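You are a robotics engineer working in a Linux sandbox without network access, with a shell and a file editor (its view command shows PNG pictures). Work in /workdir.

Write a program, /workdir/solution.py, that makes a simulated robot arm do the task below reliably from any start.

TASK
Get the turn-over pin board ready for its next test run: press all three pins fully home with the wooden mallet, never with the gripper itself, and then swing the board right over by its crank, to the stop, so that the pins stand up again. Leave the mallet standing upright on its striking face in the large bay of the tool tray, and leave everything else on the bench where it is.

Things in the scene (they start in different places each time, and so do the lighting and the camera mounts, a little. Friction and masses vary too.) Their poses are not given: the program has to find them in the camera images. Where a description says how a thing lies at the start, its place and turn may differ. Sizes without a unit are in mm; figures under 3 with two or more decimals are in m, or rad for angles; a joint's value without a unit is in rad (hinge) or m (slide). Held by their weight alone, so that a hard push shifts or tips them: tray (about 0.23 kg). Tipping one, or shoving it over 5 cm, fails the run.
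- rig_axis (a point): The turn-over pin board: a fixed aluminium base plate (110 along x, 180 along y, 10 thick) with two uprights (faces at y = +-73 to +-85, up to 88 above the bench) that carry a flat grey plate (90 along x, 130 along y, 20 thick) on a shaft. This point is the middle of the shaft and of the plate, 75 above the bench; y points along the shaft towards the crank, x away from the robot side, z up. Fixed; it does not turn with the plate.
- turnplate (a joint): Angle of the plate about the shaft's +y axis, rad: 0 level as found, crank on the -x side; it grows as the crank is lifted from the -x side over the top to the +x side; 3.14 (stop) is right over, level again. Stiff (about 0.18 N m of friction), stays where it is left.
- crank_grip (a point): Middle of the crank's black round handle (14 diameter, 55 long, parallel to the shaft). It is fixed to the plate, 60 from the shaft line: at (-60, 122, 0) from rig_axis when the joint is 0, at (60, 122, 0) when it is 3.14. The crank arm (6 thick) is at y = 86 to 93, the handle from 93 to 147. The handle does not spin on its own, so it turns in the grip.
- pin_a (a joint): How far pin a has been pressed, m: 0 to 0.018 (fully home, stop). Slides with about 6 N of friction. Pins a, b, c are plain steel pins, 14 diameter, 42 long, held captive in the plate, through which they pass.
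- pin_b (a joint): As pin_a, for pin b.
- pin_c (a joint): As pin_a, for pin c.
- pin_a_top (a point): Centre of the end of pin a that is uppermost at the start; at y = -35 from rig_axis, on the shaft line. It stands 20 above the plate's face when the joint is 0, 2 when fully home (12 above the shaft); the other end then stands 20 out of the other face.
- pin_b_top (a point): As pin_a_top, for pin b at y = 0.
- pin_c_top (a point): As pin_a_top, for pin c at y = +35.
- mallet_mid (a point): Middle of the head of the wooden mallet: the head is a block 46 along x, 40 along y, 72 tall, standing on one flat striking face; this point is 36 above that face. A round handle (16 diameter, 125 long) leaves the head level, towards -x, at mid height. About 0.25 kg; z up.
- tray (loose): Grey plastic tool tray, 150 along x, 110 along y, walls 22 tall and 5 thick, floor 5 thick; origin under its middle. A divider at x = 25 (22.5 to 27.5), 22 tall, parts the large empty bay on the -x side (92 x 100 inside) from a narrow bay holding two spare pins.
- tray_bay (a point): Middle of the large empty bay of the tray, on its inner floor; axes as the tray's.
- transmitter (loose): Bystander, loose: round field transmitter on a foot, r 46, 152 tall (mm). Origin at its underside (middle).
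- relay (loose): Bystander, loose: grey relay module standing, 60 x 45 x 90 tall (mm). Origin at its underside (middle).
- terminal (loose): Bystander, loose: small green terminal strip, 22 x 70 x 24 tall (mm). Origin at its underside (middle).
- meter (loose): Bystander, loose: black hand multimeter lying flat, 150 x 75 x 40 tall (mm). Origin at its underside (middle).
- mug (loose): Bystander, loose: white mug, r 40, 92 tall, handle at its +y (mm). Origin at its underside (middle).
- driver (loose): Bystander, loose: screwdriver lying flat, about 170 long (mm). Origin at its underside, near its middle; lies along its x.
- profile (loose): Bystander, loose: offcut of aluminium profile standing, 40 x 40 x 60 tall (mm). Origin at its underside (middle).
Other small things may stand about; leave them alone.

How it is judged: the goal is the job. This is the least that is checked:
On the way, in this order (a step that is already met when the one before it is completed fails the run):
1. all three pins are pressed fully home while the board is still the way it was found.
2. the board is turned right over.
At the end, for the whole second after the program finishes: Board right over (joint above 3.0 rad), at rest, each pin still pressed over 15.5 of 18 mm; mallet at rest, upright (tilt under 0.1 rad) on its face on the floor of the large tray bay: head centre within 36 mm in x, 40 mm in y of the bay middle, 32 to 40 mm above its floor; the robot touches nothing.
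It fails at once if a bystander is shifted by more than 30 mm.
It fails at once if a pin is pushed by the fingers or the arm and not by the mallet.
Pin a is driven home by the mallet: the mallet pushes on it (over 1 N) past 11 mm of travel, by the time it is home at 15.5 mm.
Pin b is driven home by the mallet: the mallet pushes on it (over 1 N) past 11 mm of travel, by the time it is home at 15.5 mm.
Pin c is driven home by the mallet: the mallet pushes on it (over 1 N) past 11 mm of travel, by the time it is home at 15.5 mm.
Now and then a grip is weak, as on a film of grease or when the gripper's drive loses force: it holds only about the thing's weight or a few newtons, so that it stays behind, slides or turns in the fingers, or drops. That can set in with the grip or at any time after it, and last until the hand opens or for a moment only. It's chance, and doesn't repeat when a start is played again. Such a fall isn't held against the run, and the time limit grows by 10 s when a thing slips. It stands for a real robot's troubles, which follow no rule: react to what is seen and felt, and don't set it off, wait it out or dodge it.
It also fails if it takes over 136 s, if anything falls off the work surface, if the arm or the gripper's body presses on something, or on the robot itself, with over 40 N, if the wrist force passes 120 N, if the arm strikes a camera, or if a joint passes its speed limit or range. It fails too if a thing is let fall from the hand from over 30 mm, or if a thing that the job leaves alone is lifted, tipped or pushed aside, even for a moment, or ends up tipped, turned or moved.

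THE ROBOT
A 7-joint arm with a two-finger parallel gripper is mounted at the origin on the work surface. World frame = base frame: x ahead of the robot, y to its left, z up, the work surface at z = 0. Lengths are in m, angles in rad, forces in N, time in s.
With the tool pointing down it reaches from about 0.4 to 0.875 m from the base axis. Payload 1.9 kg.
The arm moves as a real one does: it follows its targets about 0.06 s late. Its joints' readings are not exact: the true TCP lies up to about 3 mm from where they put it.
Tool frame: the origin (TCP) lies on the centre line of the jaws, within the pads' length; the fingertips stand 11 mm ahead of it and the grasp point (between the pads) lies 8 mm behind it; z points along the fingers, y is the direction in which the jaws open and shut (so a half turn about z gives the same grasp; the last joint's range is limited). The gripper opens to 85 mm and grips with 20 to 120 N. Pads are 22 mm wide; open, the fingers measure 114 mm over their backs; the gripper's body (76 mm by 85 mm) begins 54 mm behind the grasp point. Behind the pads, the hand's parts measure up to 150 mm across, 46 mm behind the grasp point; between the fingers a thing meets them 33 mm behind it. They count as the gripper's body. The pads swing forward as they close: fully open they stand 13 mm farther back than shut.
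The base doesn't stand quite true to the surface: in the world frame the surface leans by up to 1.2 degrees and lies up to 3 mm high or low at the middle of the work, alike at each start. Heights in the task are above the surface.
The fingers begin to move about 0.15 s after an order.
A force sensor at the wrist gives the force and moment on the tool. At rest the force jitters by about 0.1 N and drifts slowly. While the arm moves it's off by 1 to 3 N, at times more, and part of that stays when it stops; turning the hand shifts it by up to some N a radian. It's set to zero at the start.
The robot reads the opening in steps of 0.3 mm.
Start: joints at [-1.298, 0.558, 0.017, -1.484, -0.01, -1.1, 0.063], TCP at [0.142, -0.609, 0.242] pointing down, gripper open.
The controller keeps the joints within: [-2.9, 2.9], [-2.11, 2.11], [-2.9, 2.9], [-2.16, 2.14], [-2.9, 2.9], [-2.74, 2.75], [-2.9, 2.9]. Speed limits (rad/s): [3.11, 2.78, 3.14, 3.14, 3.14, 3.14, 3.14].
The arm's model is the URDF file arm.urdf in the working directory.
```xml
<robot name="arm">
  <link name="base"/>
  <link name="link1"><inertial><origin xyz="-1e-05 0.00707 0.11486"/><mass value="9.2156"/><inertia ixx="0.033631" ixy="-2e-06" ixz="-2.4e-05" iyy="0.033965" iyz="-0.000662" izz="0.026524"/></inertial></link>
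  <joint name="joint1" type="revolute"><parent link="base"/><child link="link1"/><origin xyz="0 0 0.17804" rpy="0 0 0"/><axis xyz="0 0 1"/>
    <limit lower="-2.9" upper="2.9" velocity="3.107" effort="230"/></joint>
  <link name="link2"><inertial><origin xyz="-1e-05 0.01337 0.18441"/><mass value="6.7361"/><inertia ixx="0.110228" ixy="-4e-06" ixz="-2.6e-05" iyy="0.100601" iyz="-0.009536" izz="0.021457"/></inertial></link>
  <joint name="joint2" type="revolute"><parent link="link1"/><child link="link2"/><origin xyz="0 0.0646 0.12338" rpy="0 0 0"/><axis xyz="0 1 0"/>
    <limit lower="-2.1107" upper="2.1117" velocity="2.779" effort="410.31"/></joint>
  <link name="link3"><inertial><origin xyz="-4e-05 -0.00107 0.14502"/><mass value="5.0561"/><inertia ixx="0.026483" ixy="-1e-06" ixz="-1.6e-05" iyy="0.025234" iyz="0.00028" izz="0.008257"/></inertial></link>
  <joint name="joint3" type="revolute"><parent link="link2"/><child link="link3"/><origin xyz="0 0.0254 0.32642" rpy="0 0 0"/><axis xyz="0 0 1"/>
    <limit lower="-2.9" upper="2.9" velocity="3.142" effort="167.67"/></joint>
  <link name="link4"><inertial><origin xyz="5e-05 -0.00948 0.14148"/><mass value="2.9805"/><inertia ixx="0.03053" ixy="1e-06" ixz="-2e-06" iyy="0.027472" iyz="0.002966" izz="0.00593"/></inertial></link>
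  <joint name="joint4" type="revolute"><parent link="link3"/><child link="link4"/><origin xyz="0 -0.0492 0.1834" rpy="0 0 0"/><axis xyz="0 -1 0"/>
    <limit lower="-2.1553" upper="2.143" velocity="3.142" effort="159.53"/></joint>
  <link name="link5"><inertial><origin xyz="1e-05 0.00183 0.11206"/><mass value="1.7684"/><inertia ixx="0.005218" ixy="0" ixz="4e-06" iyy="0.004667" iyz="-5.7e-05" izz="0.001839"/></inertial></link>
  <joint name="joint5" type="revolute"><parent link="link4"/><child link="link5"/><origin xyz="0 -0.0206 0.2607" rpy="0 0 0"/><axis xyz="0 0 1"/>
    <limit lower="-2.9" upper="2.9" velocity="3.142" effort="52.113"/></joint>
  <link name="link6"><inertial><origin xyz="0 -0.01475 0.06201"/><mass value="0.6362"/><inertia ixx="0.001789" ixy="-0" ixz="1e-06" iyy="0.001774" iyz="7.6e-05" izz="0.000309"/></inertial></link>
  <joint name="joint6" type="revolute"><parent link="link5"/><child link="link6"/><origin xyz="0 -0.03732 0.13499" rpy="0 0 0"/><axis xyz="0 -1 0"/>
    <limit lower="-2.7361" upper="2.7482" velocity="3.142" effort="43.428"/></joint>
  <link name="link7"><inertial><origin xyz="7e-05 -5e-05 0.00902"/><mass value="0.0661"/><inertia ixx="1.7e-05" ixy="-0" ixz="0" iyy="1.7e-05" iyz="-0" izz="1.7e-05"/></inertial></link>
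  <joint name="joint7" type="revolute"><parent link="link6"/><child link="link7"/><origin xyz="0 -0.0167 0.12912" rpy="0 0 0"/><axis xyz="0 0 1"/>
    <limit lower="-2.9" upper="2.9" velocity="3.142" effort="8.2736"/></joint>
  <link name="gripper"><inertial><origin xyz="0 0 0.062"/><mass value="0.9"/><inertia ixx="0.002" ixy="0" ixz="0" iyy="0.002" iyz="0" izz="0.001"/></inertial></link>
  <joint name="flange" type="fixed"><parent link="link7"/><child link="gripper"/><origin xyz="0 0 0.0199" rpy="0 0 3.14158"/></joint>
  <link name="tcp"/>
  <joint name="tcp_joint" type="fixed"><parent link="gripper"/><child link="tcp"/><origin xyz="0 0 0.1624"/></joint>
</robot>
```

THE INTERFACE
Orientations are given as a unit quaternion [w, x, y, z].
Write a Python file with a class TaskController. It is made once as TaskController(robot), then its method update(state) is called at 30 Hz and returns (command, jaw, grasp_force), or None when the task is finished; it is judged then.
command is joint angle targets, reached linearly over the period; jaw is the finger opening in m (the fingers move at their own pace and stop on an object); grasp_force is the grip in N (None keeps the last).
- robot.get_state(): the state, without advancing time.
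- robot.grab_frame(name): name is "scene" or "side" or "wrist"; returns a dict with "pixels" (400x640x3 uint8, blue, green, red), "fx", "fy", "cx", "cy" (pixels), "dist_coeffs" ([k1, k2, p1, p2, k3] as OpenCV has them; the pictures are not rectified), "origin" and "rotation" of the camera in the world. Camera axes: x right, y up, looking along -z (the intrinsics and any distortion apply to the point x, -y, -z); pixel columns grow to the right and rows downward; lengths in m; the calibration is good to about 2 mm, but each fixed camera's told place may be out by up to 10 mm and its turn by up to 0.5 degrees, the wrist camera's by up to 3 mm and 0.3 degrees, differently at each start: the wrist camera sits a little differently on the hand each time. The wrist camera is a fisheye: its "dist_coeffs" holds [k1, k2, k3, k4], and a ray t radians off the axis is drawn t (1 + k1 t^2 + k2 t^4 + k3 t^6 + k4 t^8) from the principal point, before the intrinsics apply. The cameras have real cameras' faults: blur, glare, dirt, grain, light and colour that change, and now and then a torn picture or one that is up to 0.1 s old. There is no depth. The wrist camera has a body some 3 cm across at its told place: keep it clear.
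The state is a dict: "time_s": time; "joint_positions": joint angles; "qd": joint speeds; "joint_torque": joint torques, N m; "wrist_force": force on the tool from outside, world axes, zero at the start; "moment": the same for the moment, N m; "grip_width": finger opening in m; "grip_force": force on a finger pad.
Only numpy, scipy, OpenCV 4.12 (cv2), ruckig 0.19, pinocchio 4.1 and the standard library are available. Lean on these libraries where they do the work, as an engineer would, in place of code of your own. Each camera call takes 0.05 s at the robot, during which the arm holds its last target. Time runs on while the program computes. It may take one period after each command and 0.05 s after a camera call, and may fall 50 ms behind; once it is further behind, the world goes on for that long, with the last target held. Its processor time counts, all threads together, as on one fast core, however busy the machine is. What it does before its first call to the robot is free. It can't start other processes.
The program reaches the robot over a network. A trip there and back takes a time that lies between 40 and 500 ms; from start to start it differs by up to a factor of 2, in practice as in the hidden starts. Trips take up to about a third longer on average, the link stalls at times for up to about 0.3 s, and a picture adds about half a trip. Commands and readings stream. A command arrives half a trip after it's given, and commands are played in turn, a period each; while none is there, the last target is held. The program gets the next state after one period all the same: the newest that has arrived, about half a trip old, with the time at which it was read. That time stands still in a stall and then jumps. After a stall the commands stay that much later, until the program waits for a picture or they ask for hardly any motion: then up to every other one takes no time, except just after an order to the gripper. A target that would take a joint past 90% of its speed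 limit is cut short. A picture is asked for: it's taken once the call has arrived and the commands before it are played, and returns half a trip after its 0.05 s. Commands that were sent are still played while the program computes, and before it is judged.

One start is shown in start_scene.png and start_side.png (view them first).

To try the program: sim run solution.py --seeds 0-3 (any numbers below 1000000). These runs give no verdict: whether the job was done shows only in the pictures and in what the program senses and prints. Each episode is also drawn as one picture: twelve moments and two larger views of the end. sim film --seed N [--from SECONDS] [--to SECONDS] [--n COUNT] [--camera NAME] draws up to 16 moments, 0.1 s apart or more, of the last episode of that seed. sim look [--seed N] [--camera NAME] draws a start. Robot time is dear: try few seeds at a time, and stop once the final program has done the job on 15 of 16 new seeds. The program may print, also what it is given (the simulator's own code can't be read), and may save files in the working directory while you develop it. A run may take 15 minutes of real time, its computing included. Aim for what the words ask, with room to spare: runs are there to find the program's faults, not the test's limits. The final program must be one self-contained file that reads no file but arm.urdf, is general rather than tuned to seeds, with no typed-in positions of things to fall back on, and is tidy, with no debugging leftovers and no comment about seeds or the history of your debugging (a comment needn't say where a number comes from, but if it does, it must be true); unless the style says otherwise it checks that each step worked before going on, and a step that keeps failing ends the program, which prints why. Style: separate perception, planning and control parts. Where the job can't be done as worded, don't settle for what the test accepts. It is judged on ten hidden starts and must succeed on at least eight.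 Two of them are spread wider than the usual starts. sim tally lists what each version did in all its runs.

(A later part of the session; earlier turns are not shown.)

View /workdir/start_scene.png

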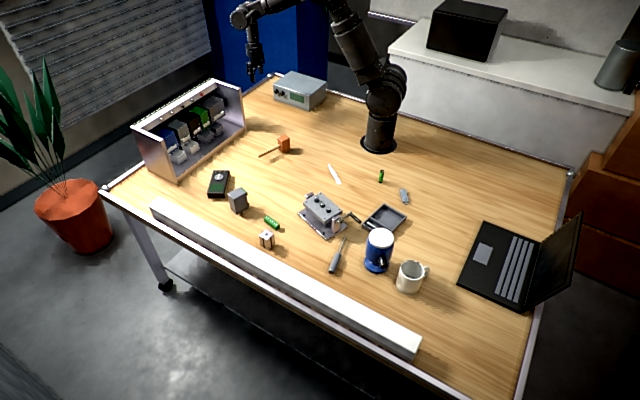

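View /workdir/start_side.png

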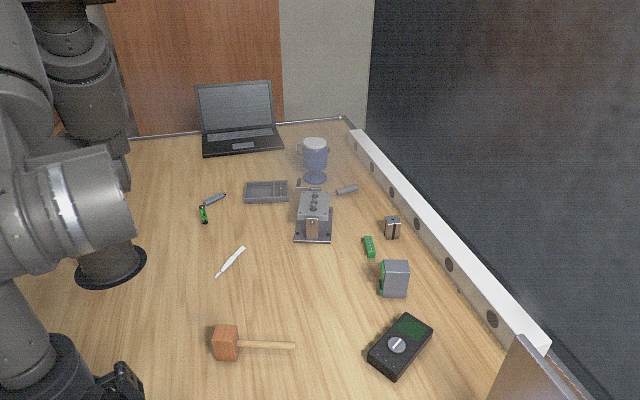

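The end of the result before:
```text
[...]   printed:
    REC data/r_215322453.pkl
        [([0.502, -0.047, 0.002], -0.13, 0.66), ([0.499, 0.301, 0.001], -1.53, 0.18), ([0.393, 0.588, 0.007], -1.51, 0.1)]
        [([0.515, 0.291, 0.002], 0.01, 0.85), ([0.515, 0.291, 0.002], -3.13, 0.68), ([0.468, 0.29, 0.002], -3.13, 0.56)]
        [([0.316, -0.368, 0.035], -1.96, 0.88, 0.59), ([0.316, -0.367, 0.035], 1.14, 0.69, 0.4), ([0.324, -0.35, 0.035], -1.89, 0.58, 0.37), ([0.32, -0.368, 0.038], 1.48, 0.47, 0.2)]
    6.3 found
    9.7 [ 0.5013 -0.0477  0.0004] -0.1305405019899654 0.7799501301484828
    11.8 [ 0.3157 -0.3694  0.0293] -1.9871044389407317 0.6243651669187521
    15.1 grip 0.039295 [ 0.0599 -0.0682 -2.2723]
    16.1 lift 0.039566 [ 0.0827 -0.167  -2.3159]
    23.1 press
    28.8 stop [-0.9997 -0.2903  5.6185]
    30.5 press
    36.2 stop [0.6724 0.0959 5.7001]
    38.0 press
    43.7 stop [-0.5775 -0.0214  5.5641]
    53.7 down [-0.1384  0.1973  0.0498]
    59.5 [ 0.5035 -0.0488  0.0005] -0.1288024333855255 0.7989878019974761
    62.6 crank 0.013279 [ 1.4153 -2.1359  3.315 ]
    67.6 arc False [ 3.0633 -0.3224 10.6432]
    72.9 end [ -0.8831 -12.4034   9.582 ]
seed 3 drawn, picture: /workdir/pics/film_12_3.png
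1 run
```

```bash
cd /workdir; cat > an.py <<'E'
exec(open('dev.py').read())
K=Kinematics()
def load(s): return pickle.load(open(f'data/run{s}.pkl','rb'))
def dump(log,a,b,n=3):
    for st,q,j,z in [l for l in log if a<=l[0]['time_s']<=b][::n]:
        print('%.2f'%st['time_s'],np.round(K.forward(q)[:3,3]*1e3,1),np.round(K.forward(st['joint_positions'])[:3,3]*1e3,1),np.round(st['wrist_force']-z,1),np.round(st['moment'],2),'w %.1f f %.0f'%(st['grip_width']*1e3,st['grip_force']))
E
python3 -c "
exec(open('an.py').read())
fr,log=load(3)
dump(log,14,16.3,3);print();dump(log,23,29.6,4);print();dump(log,49,55,6);print();dump(log,61.5,74,5)
sheet([f['pixels'] for f in fr[3:]],2)
"
```

View /workdir/m.png

View /workdir/pics/film_12_3.png

```text
14.01 [ 319.  -362.1   37.3] [ 319.1 -362.5   47.3] [-2.  -0.9 -0.4] [-0.02  0.02  0.  ] w 64.0 f 0
14.11 [ 319.  -362.1   37.3] [ 318.3 -361.9   38.4] [-2.1 -0.5 -1.1] [-0.01  0.02 -0.  ] w 64.0 f 0
14.21 [ 319.  -362.1   37.3] [ 318.3 -361.9   36.7] [-1.7 -1.   0. ] [-0.02  0.01  0.01] w 64.0 f 0
14.31 [ 319.  -362.1   37.3] [ 318.3 -361.9   36.7] [0.1 0.1 0.1] [-0.02  0.03  0.01] w 64.0 f 0
14.41 [ 319.  -362.1   37.3] [ 318.3 -361.9   36.7] [ 0.2 -0.   0. ] [-0.01  0.02  0.01] w 64.0 f 0
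14.51 [ 319.  -362.1   37.3] [ 318.3 -361.9   36.6] [0.2 0.1 0.1] [-0.01  0.02  0.01] w 64.0 f 0
14.61 [ 319.  -362.1   37.3] [ 318.4 -361.9   36.7] [0.2 0.1 0.2] [-0.01  0.01  0.01] w 64.0 f 0
14.71 [ 319.  -362.1   37.3] [ 318.4 -361.9   36.7] [0.  0.  0.1] [-0.01  0.02  0.01] w 64.0 f 0
14.81 [ 319.  -362.1   37.3] [ 318.4 -361.9   36.7] [ 0.  -0.1  0.2] [-0.01  0.02  0.01] w 64.0 f 0
14.91 [ 319.  -362.1   37.3] [ 318.4 -361.9   36.7] [0.1 0.1 0.1] [-0.01  0.02  0.01] w 50.9 f 0
15.01 [ 319.  -362.1   37.3] [ 318.6 -362.2   37. ] [ 0.5 -1.1 11.3] [-0.42 -0.34 -0.02] w 39.3 f 62
15.11 [ 319.  -362.1   37.3] [ 318.7 -362.2   37.3] [ 0.   0.2 -2.3] [-0.    0.03  0.01] w 39.3 f 60
15.21 [ 319.  -362.1   38.3] [ 318.7 -362.3   37.3] [-0.1 -0.3 -0.5] [-0.04  0.03  0.  ] w 39.3 f 62
15.31 [ 319.  -362.1   42.6] [ 318.7 -362.3   37.3] [-0.  -0.4 -0. ] [-0.08 -0.01 -0.  ] w 39.3 f 62
15.41 [ 319.  -362.1   47.4] [ 318.7 -362.3   37.3] [-0.  -0.3 -1.9] [-0.04  0.01  0.  ] w 39.6 f 45
15.51 [ 319.  -362.1   49.3] [ 318.8 -362.1   37.3] [ 0.1 -0.2 -1.6] [-0.06  0.03  0.  ] w 39.6 f 44
15.61 [ 319.  -362.1   49.3] [ 318.8 -362.1   37.3] [-0.1 -0.1 -2.4] [-0.04  0.04  0.01] w 39.6 f 44
15.71 [ 319.  -362.1   49.3] [ 318.7 -361.9   39.4] [ 0.9 -0.4 -2.9] [-0.04  0.    0.01] w 39.6 f 44
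15.81 [ 319.  -362.1   49.3] [ 317.8 -361.1   44.6] [ 0.3 -0.1 -2.4] [-0.03  0.02  0.  ] w 39.6 f 44
15.91 [ 319.  -362.1   49.3] [ 317.7 -361.    49.3] [ 0.2 -0.  -1.9] [-0.03  0.03  0.  ] w 39.6 f 44
16.01 [ 319.  -362.1   49.3] [ 317.7 -361.    50.1] [ 0.2 -0.  -2.4] [-0.02  0.03  0.01] w 39.6 f 44
16.11 [ 319.  -362.1   49.3] [ 317.7 -360.9   50.1] [ 0.1 -0.2 -2.4] [-0.03  0.02  0.  ] w 39.6 f 44
16.21 [ 319.  -362.1   49.3] [ 317.6 -360.9   50.1] [ 0.3 -0.2 -2.3] [-0.03  0.01  0.01] w 39.6 f 44

23.02 [505.5 -15.9 159.4] [506.3 -15.8 158.6] [ 2.4  0.4 -2.1] [ 0.02 -0.02  0.01] w 39.6 f 44
23.15 [505.5 -15.9 158.7] [505.8 -15.8 158.2] [ 0.1  0.  -0. ] [ 0.02 -0.02  0.01] w 39.6 f 44
23.28 [505.5 -15.9 156.7] [505.4 -15.8 158. ] [ 0.1  0.1 -0.2] [ 0.02 -0.01  0.  ] w 39.6 f 44
23.42 [505.5 -15.9 154.7] [505.4 -15.8 158.7] [ 0.1 -0.1 -0. ] [ 0.01 -0.02 -0.  ] w 39.6 f 44
23.55 [505.5 -15.9 152.7] [505.5 -15.8 159.1] [0.2 0.2 0.1] [ 0.01 -0.01  0.  ] w 39.6 f 44
23.68 [505.5 -15.9 150.7] [505.9 -15.8 158.6] [ 0.   0.  -0.1] [ 0.01 -0.01  0.01] w 39.6 f 44
23.82 [505.5 -15.9 148.7] [506.2 -15.8 157.9] [-0.1  0.3  0.3] [ 0.01 -0.01  0.  ] w 39.6 f 44
23.95 [505.5 -15.9 146.7] [505.9 -15.8 155. ] [-0.3  0.4  0.4] [ 0.01 -0.02  0.  ] w 39.6 f 44
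24.08 [505.5 -15.9 144.7] [505.5 -15.8 151.8] [ 0.1  0.3 -0.1] [ 0.02 -0.01  0.01] w 39.6 f 44
24.22 [505.5 -15.9 142.7] [505.5 -15.8 149.4] [-0.3  0.1 -0. ] [ 0.01 -0.01  0.  ] w 39.6 f 44
24.35 [505.5 -15.9 140.7] [505.4 -15.8 147.3] [-0.1  0.3  0. ] [ 0.01 -0.01  0.01] w 39.6 f 44
24.48 [505.5 -15.9 138.7] [505.4 -15.8 145.3] [-0.3 -0.   0.2] [ 0.01 -0.02  0.  ] w 39.6 f 44
24.62 [505.5 -15.9 136.7] [505.5 -16.2 143.3] [ 0.  -0.2  0.4] [-0.02 -0.02  0.  ] w 39.6 f 44
24.75 [505.5 -15.9 136.4] [505.5 -16.2 141.3] [-0.2 -0.   0.1] [ 0.02 -0.02  0.01] w 39.6 f 44
24.88 [505.5 -15.9 136. ] [505.5 -16.2 139.3] [-0.4  0.1  0.1] [ 0.02 -0.02  0.  ] w 39.6 f 44
25.02 [505.5 -15.9 135.6] [505.5 -16.2 137.3] [-0.3  0.4  0.1] [ 0.01 -0.02  0.01] w 39.6 f 44
25.15 [505.5 -15.9 135.2] [505.3 -16.2 136.1] [-0.2  0.4  0.1] [ 0.01 -0.01  0.  ] w 39.6 f 44
25.28 [505.5 -15.9 134.8] [505.6 -16.2 136.1] [-0.3  0.3 -0.1] [ 0.02 -0.    0.  ] w 39.6 f 44
25.42 [505.5 -15.9 134.4] [505.8 -16.2 136.1] [-0.2  0.3  0. ] [ 0.01 -0.01 -0.  ] w 39.6 f 44
25.55 [505.5 -15.9 134. ] [506.  -16.2 135.6] [-0.3  0.3  0.1] [ 0.01 -0.01  0.  ] w 39.6 f 44
25.68 [505.5 -15.9 133.6] [505.9 -16.2 135. ] [ 0.9 -0.3  5.5] [-0.05 -0.31 -0.  ] w 39.6 f 44
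25.82 [505.5 -15.9 133.2] [505.8 -16.2 134.8] [ 1.1 -0.1  5.5] [-0.02 -0.32  0.  ] w 39.6 f 44
25.95 [505.5 -15.9 132.8] [505.7 -16.2 134.3] [ 1.  -0.1  5.6] [-0.01 -0.3  -0.  ] w 39.6 f 44
26.08 [505.5 -15.9 132.4] [505.6 -16.2 133.8] [0.7 0.1 5.3] [-0.01 -0.29  0.  ] w 39.6 f 44
26.22 [505.5 -15.9 132. ] [505.5 -16.2 133.3] [ 1.3 -0.   5.5] [-0.03 -0.35 -0.01] w 39.6 f 44
26.35 [505.5 -15.9 131.6] [505.5 -16.2 132.9] [1.1 0.1 5.5] [-0.02 -0.34 -0.01] w 39.6 f 44
26.48 [505.5 -15.9 131.2] [505.5 -16.2 132.5] [ 1.3 -0.1  5.5] [-0.02 -0.34 -0.  ] w 39.6 f 44
26.62 [505.5 -15.9 130.8] [505.5 -16.2 132.1] [ 1.3 -0.1  5.7] [-0.03 -0.35 -0.01] w 39.6 f 44
26.75 [505.5 -15.9 130.4] [505.5 -16.2 131.7] [ 1.3 -0.1  5.7] [-0.02 -0.33 -0.01] w 39.6 f 44
26.88 [505.5 -15.9 130. ] [505.5 -16.2 131.3] [ 1.3 -0.2  5.6] [-0.02 -0.32 -0.  ] w 39.6 f 44
27.02 [505.5 -15.9 129.6] [505.5 -16.2 130.9] [ 1.  -0.2  5.7] [-0.03 -0.33 -0.01] w 39.6 f 44
27.15 [505.5 -15.9 129.2] [505.5 -16.2 130.5] [ 1.1 -0.3  5.5] [-0.03 -0.33 -0.  ] w 39.6 f 44
27.28 [505.5 -15.9 128.8] [505.5 -16.2 130.1] [ 1.  -0.3  5.5] [-0.05 -0.32 -0.  ] w 39.6 f 44
27.42 [505.5 -15.9 128.4] [505.5 -16.2 129.7] [ 1.2 -0.4  5.5] [-0.04 -0.33 -0.  ] w 39.6 f 44
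27.55 [505.5 -15.9 128. ] [505.5 -16.2 129.3] [ 0.9 -0.3  5.3] [-0.06 -0.33  0.  ] w 39.6 f 44
27.68 [505.5 -15.9 127.6] [505.4 -16.  128.9] [ 0.6 -1.4  5.5] [-0.19 -0.23  0.01] w 39.6 f 44
27.82 [505.5 -15.9 127.2] [505.2 -15.9 128.4] [ 0.2 -0.5  5.7] [-0.04 -0.16  0.  ] w 39.6 f 44
27.95 [505.5 -15.9 126.8] [505.2 -15.9 128. ] [ 0.1 -0.5  5.4] [-0.04 -0.1   0.  ] w 39.6 f 44
28.08 [505.5 -15.9 126.4] [505.3 -15.9 127.6] [-0.1 -0.6  5.4] [-0.05 -0.05  0.  ] w 39.6 f 44
28.22 [505.5 -15.9 126. ] [505.3 -15.9 127.2] [-0.4 -0.5  5.6] [-0.05 -0.    0.  ] w 39.6 f 44
28.35 [505.5 -15.9 125.6] [505.3 -15.9 126.8] [-0.5 -0.6  5.7] [-0.06  0.03  0.  ] w 39.6 f 44
28.48 [505.5 -15.9 125.2] [505.3 -15.9 126.4] [-0.7 -0.4  5.6] [-0.06  0.07  0.  ] w 39.6 f 44
28.62 [505.5 -15.9 124.8] [505.3 -15.9 126. ] [-0.8 -0.4  5.4] [-0.06  0.09  0.  ] w 39.6 f 44
28.75 [505.5 -15.9 124.4] [505.3 -15.9 125.7] [-0.7 -0.4  5.5] [-0.06  0.12  0.  ] w 39.6 f 44
28.88 [505.5 -15.9 125.3] [505.3 -15.9 125.3] [-0.9 -0.4  5.4] [-0.07  0.15  0.01] w 39.6 f 44
29.02 [505.5 -15.9 134.4] [505.4 -15.9 124.9] [-1.  -0.4  5.5] [-0.07  0.16  0.  ] w 39.6 f 44
29.15 [505.5 -15.9 147.7] [505.4 -15.9 124.5] [-1.2 -0.4  6.2] [-0.07  0.16  0.  ] w 39.6 f 44
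29.28 [505.5 -15.9 157.9] [505.4 -15.8 124.3] [-1.3 -1.   5.6] [-0.16  0.2  -0.  ] w 39.6 f 44
29.42 [505.5 -15.9 159.4] [502.9 -15.2 125.6] [ 0.3 -0.  -0.2] [ 0.01 -0.02  0.  ] w 39.6 f 43
29.55 [505.2 -18.1 159.4] [499.4 -15.3 138.1] [-1.4  0.1 -0.4] [0.02 0.03 0.01] w 39.6 f 43

49.02 [483.1 290.2 104. ] [487.3 292.6 195.8] [-0.3 -1.4  0.1] [-0.02 -0.01  0.01] w 39.6 f 44
49.22 [483.1 290.2  71.2] [486.6 292.1 154.4] [ 0.1 -1.4 -0.2] [-0.03 -0.02  0.02] w 39.6 f 44
49.42 [483.1 290.2  63.3] [486.7 292.2 114.1] [-0.1 -0.3  0. ] [-0.02 -0.02  0.01] w 39.6 f 44
49.62 [483.1 290.2  63.3] [486.1 291.8  76.7] [-0.4 -0.9 -0.3] [-0.01 -0.03  0.02] w 39.6 f 44
49.82 [483.1 290.2  63.3] [484.  290.3  62.5] [-0.3 -1.  -0. ] [-0.03 -0.02  0.02] w 39.6 f 44
50.02 [483.1 290.2  62.8] [483.4 289.9  62.1] [0.1 0.1 0.2] [-0.02 -0.03  0.01] w 39.6 f 44
50.22 [483.1 290.2  61.6] [482.7 290.1  61.9] [ 0.   0.1 -0.2] [-0.02 -0.02  0.01] w 39.6 f 44
50.42 [483.1 290.2  60.4] [482.9 290.5  62.9] [0.1 0.2 0.4] [-0.02 -0.03  0.01] w 39.6 f 44
50.62 [483.1 290.2  59.2] [483.2 290.6  62.8] [0.1 0.2 0.3] [-0.01 -0.03  0.02] w 39.6 f 44
50.82 [483.1 290.2  58. ] [483.6 290.9  62.7] [-0.   0.4  0. ] [-0.02 -0.02  0.01] w 39.6 f 44
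51.02 [483.1 290.2  56.8] [483.6 290.9  61.2] [0.  0.3 0.2] [-0.02 -0.02  0.01] w 39.6 f 44
51.22 [483.1 290.2  55.6] [483.  290.5  58.6] [-0.1  0.1  0. ] [-0.02 -0.02  0.01] w 39.6 f 44
51.42 [483.1 290.2  54.4] [482.7 291.1  57.1] [-0.1  0.4  0.1] [-0.   -0.01  0.01] w 39.6 f 44
51.62 [483.1 290.2  53.2] [482.6 291.1  55.8] [-0.   0.5 -0.2] [-0.02 -0.02  0.01] w 39.6 f 44
51.82 [483.1 290.2  52. ] [482.6 291.1  54.6] [0.1 0.1 0.1] [-0.02 -0.03  0.01] w 39.6 f 44
52.02 [483.1 290.2  50.8] [482.6 291.1  53.4] [-0.2  0.4  0.2] [-0.02 -0.03  0.01] w 39.6 f 44
52.22 [483.1 290.2  49.6] [482.6 291.1  52.2] [0.1 0.2 0.1] [-0.02 -0.03  0.01] w 39.6 f 44
52.42 [483.1 290.2  48.4] [482.6 291.1  51. ] [-0.3  0.5  0. ] [-0.02 -0.03  0.01] w 39.6 f 44
52.62 [483.1 290.2  47.2] [482.6 291.1  49.8] [-0.2  0.5  0.1] [-0.02 -0.02  0.01] w 39.6 f 44
52.82 [483.1 290.2  46. ] [482.6 291.1  48.6] [-0.   0.3  0.3] [-0.02 -0.02  0.01] w 39.6 f 44
53.02 [483.1 290.2  44.8] [482.6 291.1  47.4] [0.2 0.3 0. ] [-0.02 -0.03  0.01] w 39.6 f 44
53.22 [483.1 290.2  43.6] [482.6 291.1  46.2] [ 0.1  0.2 -0. ] [-0.01 -0.03  0.01] w 39.6 f 44
53.42 [483.1 290.2  42.4] [482.8 290.9  45. ] [-0.2  0.4  0.1] [-0.01 -0.02  0.01] w 39.6 f 44
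53.62 [483.1 290.2  41.3] [482.8 290.9  43.8] [0.1 0.  0.1] [-0.01 -0.03  0.01] w 39.6 f 44
53.82 [483.1 290.2  41.3] [482.8 290.9  42.6] [ 0. -0.  0.] [-0.01 -0.02  0.02] w 39.6 f 44
54.02 [483.1 290.2  41.3] [482.8 290.9  41.4] [-0.3  0.1  0. ] [-0.01 -0.03  0.01] w 39.6 f 44
54.22 [483.1 290.2  41.3] [483.4 289.8  41.2] [-0.1  0.2  2.9] [-0.02 -0.01  0.01] w 43.1 f 0
54.42 [483.1 290.2  41.3] [483.6 289.4  41.2] [0.2 0.1 2.8] [-0.02 -0.01  0.02] w 62.1 f 0
54.62 [483.1 290.2  43.5] [483.5 289.4  41.2] [0.1 0.3 2.9] [-0.02  0.    0.01] w 62.1 f 0
54.82 [483.1 290.2  67.4] [483.5 289.4  41.2] [0.1 0.2 2.8] [-0.01 -0.    0.01] w 62.1 f 0

61.52 [459.   82.5  69.4] [458.9  82.2  75.5] [0.2 0.5 2.7] [-0.  0. -0.] w 40.1 f 0
61.69 [459.   82.5  69.4] [458.5  82.   69. ] [0.8 1.7 3. ] [-0.   -0.01  0.  ] w 40.1 f 0
61.86 [459.   82.5  69.4] [458.5  82.   69. ] [0.1 0.  0.1] [ 0.   -0.01  0.  ] w 40.1 f 0
62.02 [459.   82.5  69.4] [458.5  82.   69. ] [0.2 0.  0.1] [ 0.   -0.01  0.  ] w 40.1 f 0
62.19 [459.   82.5  69.4] [458.5  82.8  68.9] [ 0.1 -0.2  0.1] [ 0.   -0.01  0.01] w 40.1 f 0
62.36 [459.   82.5  69.4] [458.5  82.8  68.9] [-0.1 -0.1  0. ] [-0.   -0.02  0.01] w 31.7 f 0
62.52 [459.   82.5  69.4] [458.7  82.8  68.9] [ 1.6 -1.7  3.7] [-0.24 -0.35 -0.01] w 13.3 f 26
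62.69 [459.   82.5  70.4] [458.7  82.8  68.9] [ 1.6 -2.1  3.2] [-0.33 -0.26 -0.02] w 13.3 f 26
62.86 [459.4  82.4  76.7] [458.7  82.8  69.1] [-0.  -2.8 -3.6] [-0.45 -0.01 -0.02] w 13.3 f 25
63.02 [460.6  82.3  83.3] [458.7  82.8  69.2] [-1.1 -2.9 -3.8] [-0.47  0.16 -0.02] w 13.3 f 25
63.19 [462.5  82.   89.7] [458.6  82.8  71.2] [ 4.4 -1.4 -8.8] [-0.24 -0.48 -0.02] w 13.3 f 25
63.36 [465.   81.7  95.9] [459.1  82.8  78.2] [ 16.4  -6.5 -11.9] [-1.12 -2.57 -0.02] w 13.3 f 25
63.52 [468.3  81.3 101.7] [460.6  82.5  84.8] [ 16.1  -3.5 -14.8] [-0.58 -2.52 -0.02] w 13.3 f 25
63.69 [472.1  80.8 107.1] [463.   82.2  90.9] [ 18.5  -4.6 -18.4] [-0.76 -2.85 -0.02] w 13.3 f 25
63.86 [476.6  80.2 112.1] [466.2  81.8  96.8] [ 21.2  -6.4 -24.8] [-1.03 -3.34 -0.02] w 13.3 f 25
64.03 [481.5  79.5 116.5] [470.1  81.3 102.1] [ 23.6  -6.8 -30.5] [-1.04 -3.64 -0.03] w 13.3 f 25
64.19 [487.   78.8 120.3] [473.5  80.8 107. ] [ 22.9  -3.7 -32.6] [-0.54 -3.45 -0.01] w 13.3 f 25
64.36 [492.8  78.1 123.6] [477.3  80.3 111.5] [ 19.1  -0.4 -33.2] [ 0.02 -2.93 -0.01] w 13.3 f 24
64.53 [498.9  77.3 126.1] [481.3  79.8 115.5] [ 13.9   3.7 -30.6] [ 0.72 -2.15 -0.04] w 13.3 f 24
64.69 [505.3  76.4 127.9] [485.6  79.2 119.1] [ 10.    2.6 -30.5] [ 0.42 -1.58 -0.07] w 13.3 f 23
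64.86 [511.8  75.6 129.1] [491.1  78.5 123.1] [  7.9   2.6 -31.3] [ 0.51 -1.29 -0.06] w 13.3 f 23
65.03 [518.4  74.7 129.4] [497.4  77.7 126.8] [  7.5   3.2 -37.1] [ 0.54 -1.27 -0.06] w 13.3 f 22
65.19 [525.   73.9 129.1] [502.5  77.1 128.7] [ -1.1   7.4 -20.1] [ 1.31  0.31 -0.09] w 13.3 f 23
65.36 [530.3  73.2 128.2] [508.2  76.4 130.3] [-7.8  8.1 -1.9] [ 1.45  1.59 -0.12] w 13.3 f 24
65.53 [536.7  72.3 126.6] [514.4  75.7 131.3] [-9.3  5.1 10.5] [ 1.02  1.98 -0.07] w 13.3 f 25
65.69 [542.9  71.5 124.2] [518.7  75.1 131.6] [-9.   4.   8.2] [ 0.76  2.02 -0.07] w 13.3 f 25
65.86 [548.7  70.8 121.1] [525.7  74.2 130.3] [-8.3  4.5  8.6] [ 0.83  1.8  -0.04] w 13.3 f 26
66.03 [554.2  70.1 117.4] [532.   73.3 128.4] [-8.1  4.   7. ] [ 0.82  1.78 -0.04] w 13.3 f 26
66.19 [559.3  69.4 113.1] [538.1  72.5 125.9] [-8.6  4.7  6.1] [ 0.78  1.77 -0.03] w 13.3 f 26
66.36 [563.9  68.8 108.2] [544.1  71.8 122.9] [-7.8  4.1  6.4] [ 0.67  1.71 -0.03] w 13.3 f 27
66.53 [567.9  68.3 102.9] [549.6  71.  119.2] [-7.2  3.7  6.7] [ 0.66  1.62 -0.03] w 13.3 f 27
66.69 [571.2  67.8  97.1] [554.4  70.4 115.1] [-5.9  4.1  8.6] [ 0.74  1.3  -0.04] w 13.3 f 28
66.86 [574.   67.5  91. ] [558.8  69.8 110.6] [-4.   3.8  9.3] [ 0.68  0.98 -0.02] w 13.3 f 28
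67.03 [576.   67.2  84.7] [563.1  69.3 105.4] [-2.5  3.  10.3] [ 0.53  0.77 -0.03] w 13.3 f 29
67.19 [577.3  67.   78.1] [566.9  68.8  99.8] [-1.3  2.  10. ] [ 0.37  0.54 -0.03] w 13.3 f 29
67.36 [577.9  67.   71.5] [570.2  68.4  93.9] [ 0.1  0.8 11.1] [ 0.18  0.26 -0.03] w 13.3 f 30
67.53 [578.   67.   69.4] [572.8  68.1  87.7] [ 2.6 -0.3 10.5] [-0.05 -0.11 -0.02] w 13.3 f 30
67.69 [578.   67.   69.4] [574.9  67.8  81.4] [ 5.  -1.9 10.9] [-0.33 -0.56 -0.03] w 13.3 f 31
67.86 [578.   67.   69.4] [576.4  67.7  75.2] [ 6.3 -4.3  9.6] [-0.67 -0.76 -0.04] w 13.3 f 31
68.03 [578.   67.   69.4] [576.7  67.6  73.1] [ 7.4 -4.1  9.5] [-0.63 -0.94 -0.04] w 13.3 f 31
68.19 [578.   67.   69.4] [576.7  67.6  73.1] [ 7.4 -4.1  9.3] [-0.64 -0.95 -0.03] w 13.3 f 31
68.36 [578.   67.   69.4] [576.7  67.6  73.1] [ 7.4 -4.1  9.2] [-0.63 -0.95 -0.03] w 13.3 f 31
68.53 [578.   67.   69.4] [576.7  67.7  73.1] [ 7.5 -4.1  9.3] [-0.64 -0.95 -0.03] w 13.3 f 31
68.69 [578.   67.   69.4] [576.7  67.6  73.2] [ 7.5 -4.2  9.2] [-0.64 -0.96 -0.03] w 13.3 f 31
68.86 [578.   67.   69.4] [576.7  67.6  73.2] [ 7.5 -3.9  9.3] [-0.63 -0.95 -0.03] w 13.3 f 31
69.03 [578.   67.   69.4] [576.7  67.7  73.2] [ 7.4 -4.2  9.4] [-0.64 -0.95 -0.03] w 13.3 f 31
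69.19 [578.   67.   69.4] [576.7  67.6  73.2] [ 7.5 -4.   9.2] [-0.63 -0.95 -0.03] w 13.3 f 31
69.36 [578.   67.   69.4] [576.7  67.6  73.2] [ 7.5 -4.1  9.3] [-0.64 -0.95 -0.03] w 13.3 f 31
69.53 [578.   67.   69.4] [576.7  67.6  73.1] [ 7.4 -4.   9.1] [-0.63 -0.95 -0.03] w 13.3 f 31
69.69 [578.   67.   69.4] [576.7  67.6  73.1] [ 7.4 -4.1  9.2] [-0.64 -0.96 -0.04] w 13.3 f 31
69.86 [578.   67.   69.4] [576.7  67.6  73.1] [ 7.5 -4.1  9.4] [-0.64 -0.96 -0.03] w 13.3 f 31
70.61 [578.   67.   68.6] [576.7  67.6  73.2] [ 7.5 -4.1  9.1] [-0.64 -0.95 -0.03] w 13.3 f 31
70.78 [578.   67.   67.8] [576.7  67.7  73.2] [ 7.5 -4.1  9.2] [-0.63 -0.95 -0.03] w 13.3 f 31
70.94 [578.   67.   66.9] [576.7  67.6  73.2] [ 7.5 -4.   9.2] [-0.64 -0.95 -0.04] w 13.3 f 31
71.11 [578.   67.   66.1] [576.8  67.6  73. ] [ 4.2 -5.1  9.7] [-0.78 -0.35 -0.03] w 13.3 f 31
71.28 [578.   67.   65.3] [576.9  67.6  72. ] [ 4.7 -6.2  9.5] [-0.96 -0.45 -0.03] w 13.3 f 31
71.44 [578.   67.   64.4] [577.1  67.6  71.2] [ 4.1 -7.   9.6] [-1.11 -0.38 -0.04] w 13.3 f 31
71.61 [578.   67.   63.6] [577.2  67.6  70.5] [ 3.7 -7.9  9.7] [-1.25 -0.3  -0.04] w 13.3 f 31
71.78 [578.   67.   62.8] [577.2  67.6  69.7] [ 3.2 -8.5  9.5] [-1.38 -0.23 -0.04] w 13.3 f 31
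71.94 [578.   67.   61.9] [577.3  67.6  68.9] [ 2.5 -9.3  9.5] [-1.49 -0.13 -0.05] w 13.3 f 31
72.11 [578.   67.   61.1] [577.4  67.6  68.2] [  2.  -10.    9.5] [-1.59 -0.04 -0.05] w 13.3 f 31
72.28 [578.   67.   60.3] [577.5  67.6  67.4] [  1.4 -10.5   9.6] [-1.68  0.05 -0.06] w 13.3 f 32
72.44 [578.   67.   59.4] [577.6  67.6  66.6] [  1.  -11.1   9.4] [-1.78  0.15 -0.07] w 13.3 f 32
72.61 [578.   67.   58.6] [577.6  67.6  65.8] [  0.3 -11.4   9.4] [-1.87  0.26 -0.07] w 13.3 f 32
72.78 [578.   67.   57.8] [577.7  67.6  65. ] [ -0.6 -12.    9.5] [-1.93  0.38 -0.07] w 13.3 f 32
72.94 [578.   67.   57.4] [577.7  67.6  64.3] [ -1.3 -12.5   9.6] [-2.    0.51 -0.07] w 13.3 f 32
73.11 [578.   67.   57.4] [577.8  67.6  63.5] [-2.2 -9.2  9.6] [-1.41  0.72 -0.09] w 13.3 f 32
73.28 [578.   67.   57.4] [577.8  67.5  62.7] [-3.  -7.7  9.6] [-1.19  0.87 -0.08] w 13.3 f 32
73.44 [578.   67.   57.4] [578.2  67.9  62.4] [-0.3  0.1 -0.9] [ 0.03 -0.01  0.  ] w 16.8 f 0
73.61 [578.   67.   57.4] [578.4  67.9  60.5] [ 0.  -0.3  0.1] [-0.02 -0.01  0.01] w 39.6 f 0
73.78 [578.   67.   57.5] [577.8  67.8  58.2] [-0.4 -0.  -0.1] [ 0. -0. -0.] w 40.1 f 0
73.94 [577.9  67.   64.5] [577.7  67.7  57.5] [-0.3 -0.1 -0.2] [-0.   -0.01 -0.  ] w 40.1 f 0
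```

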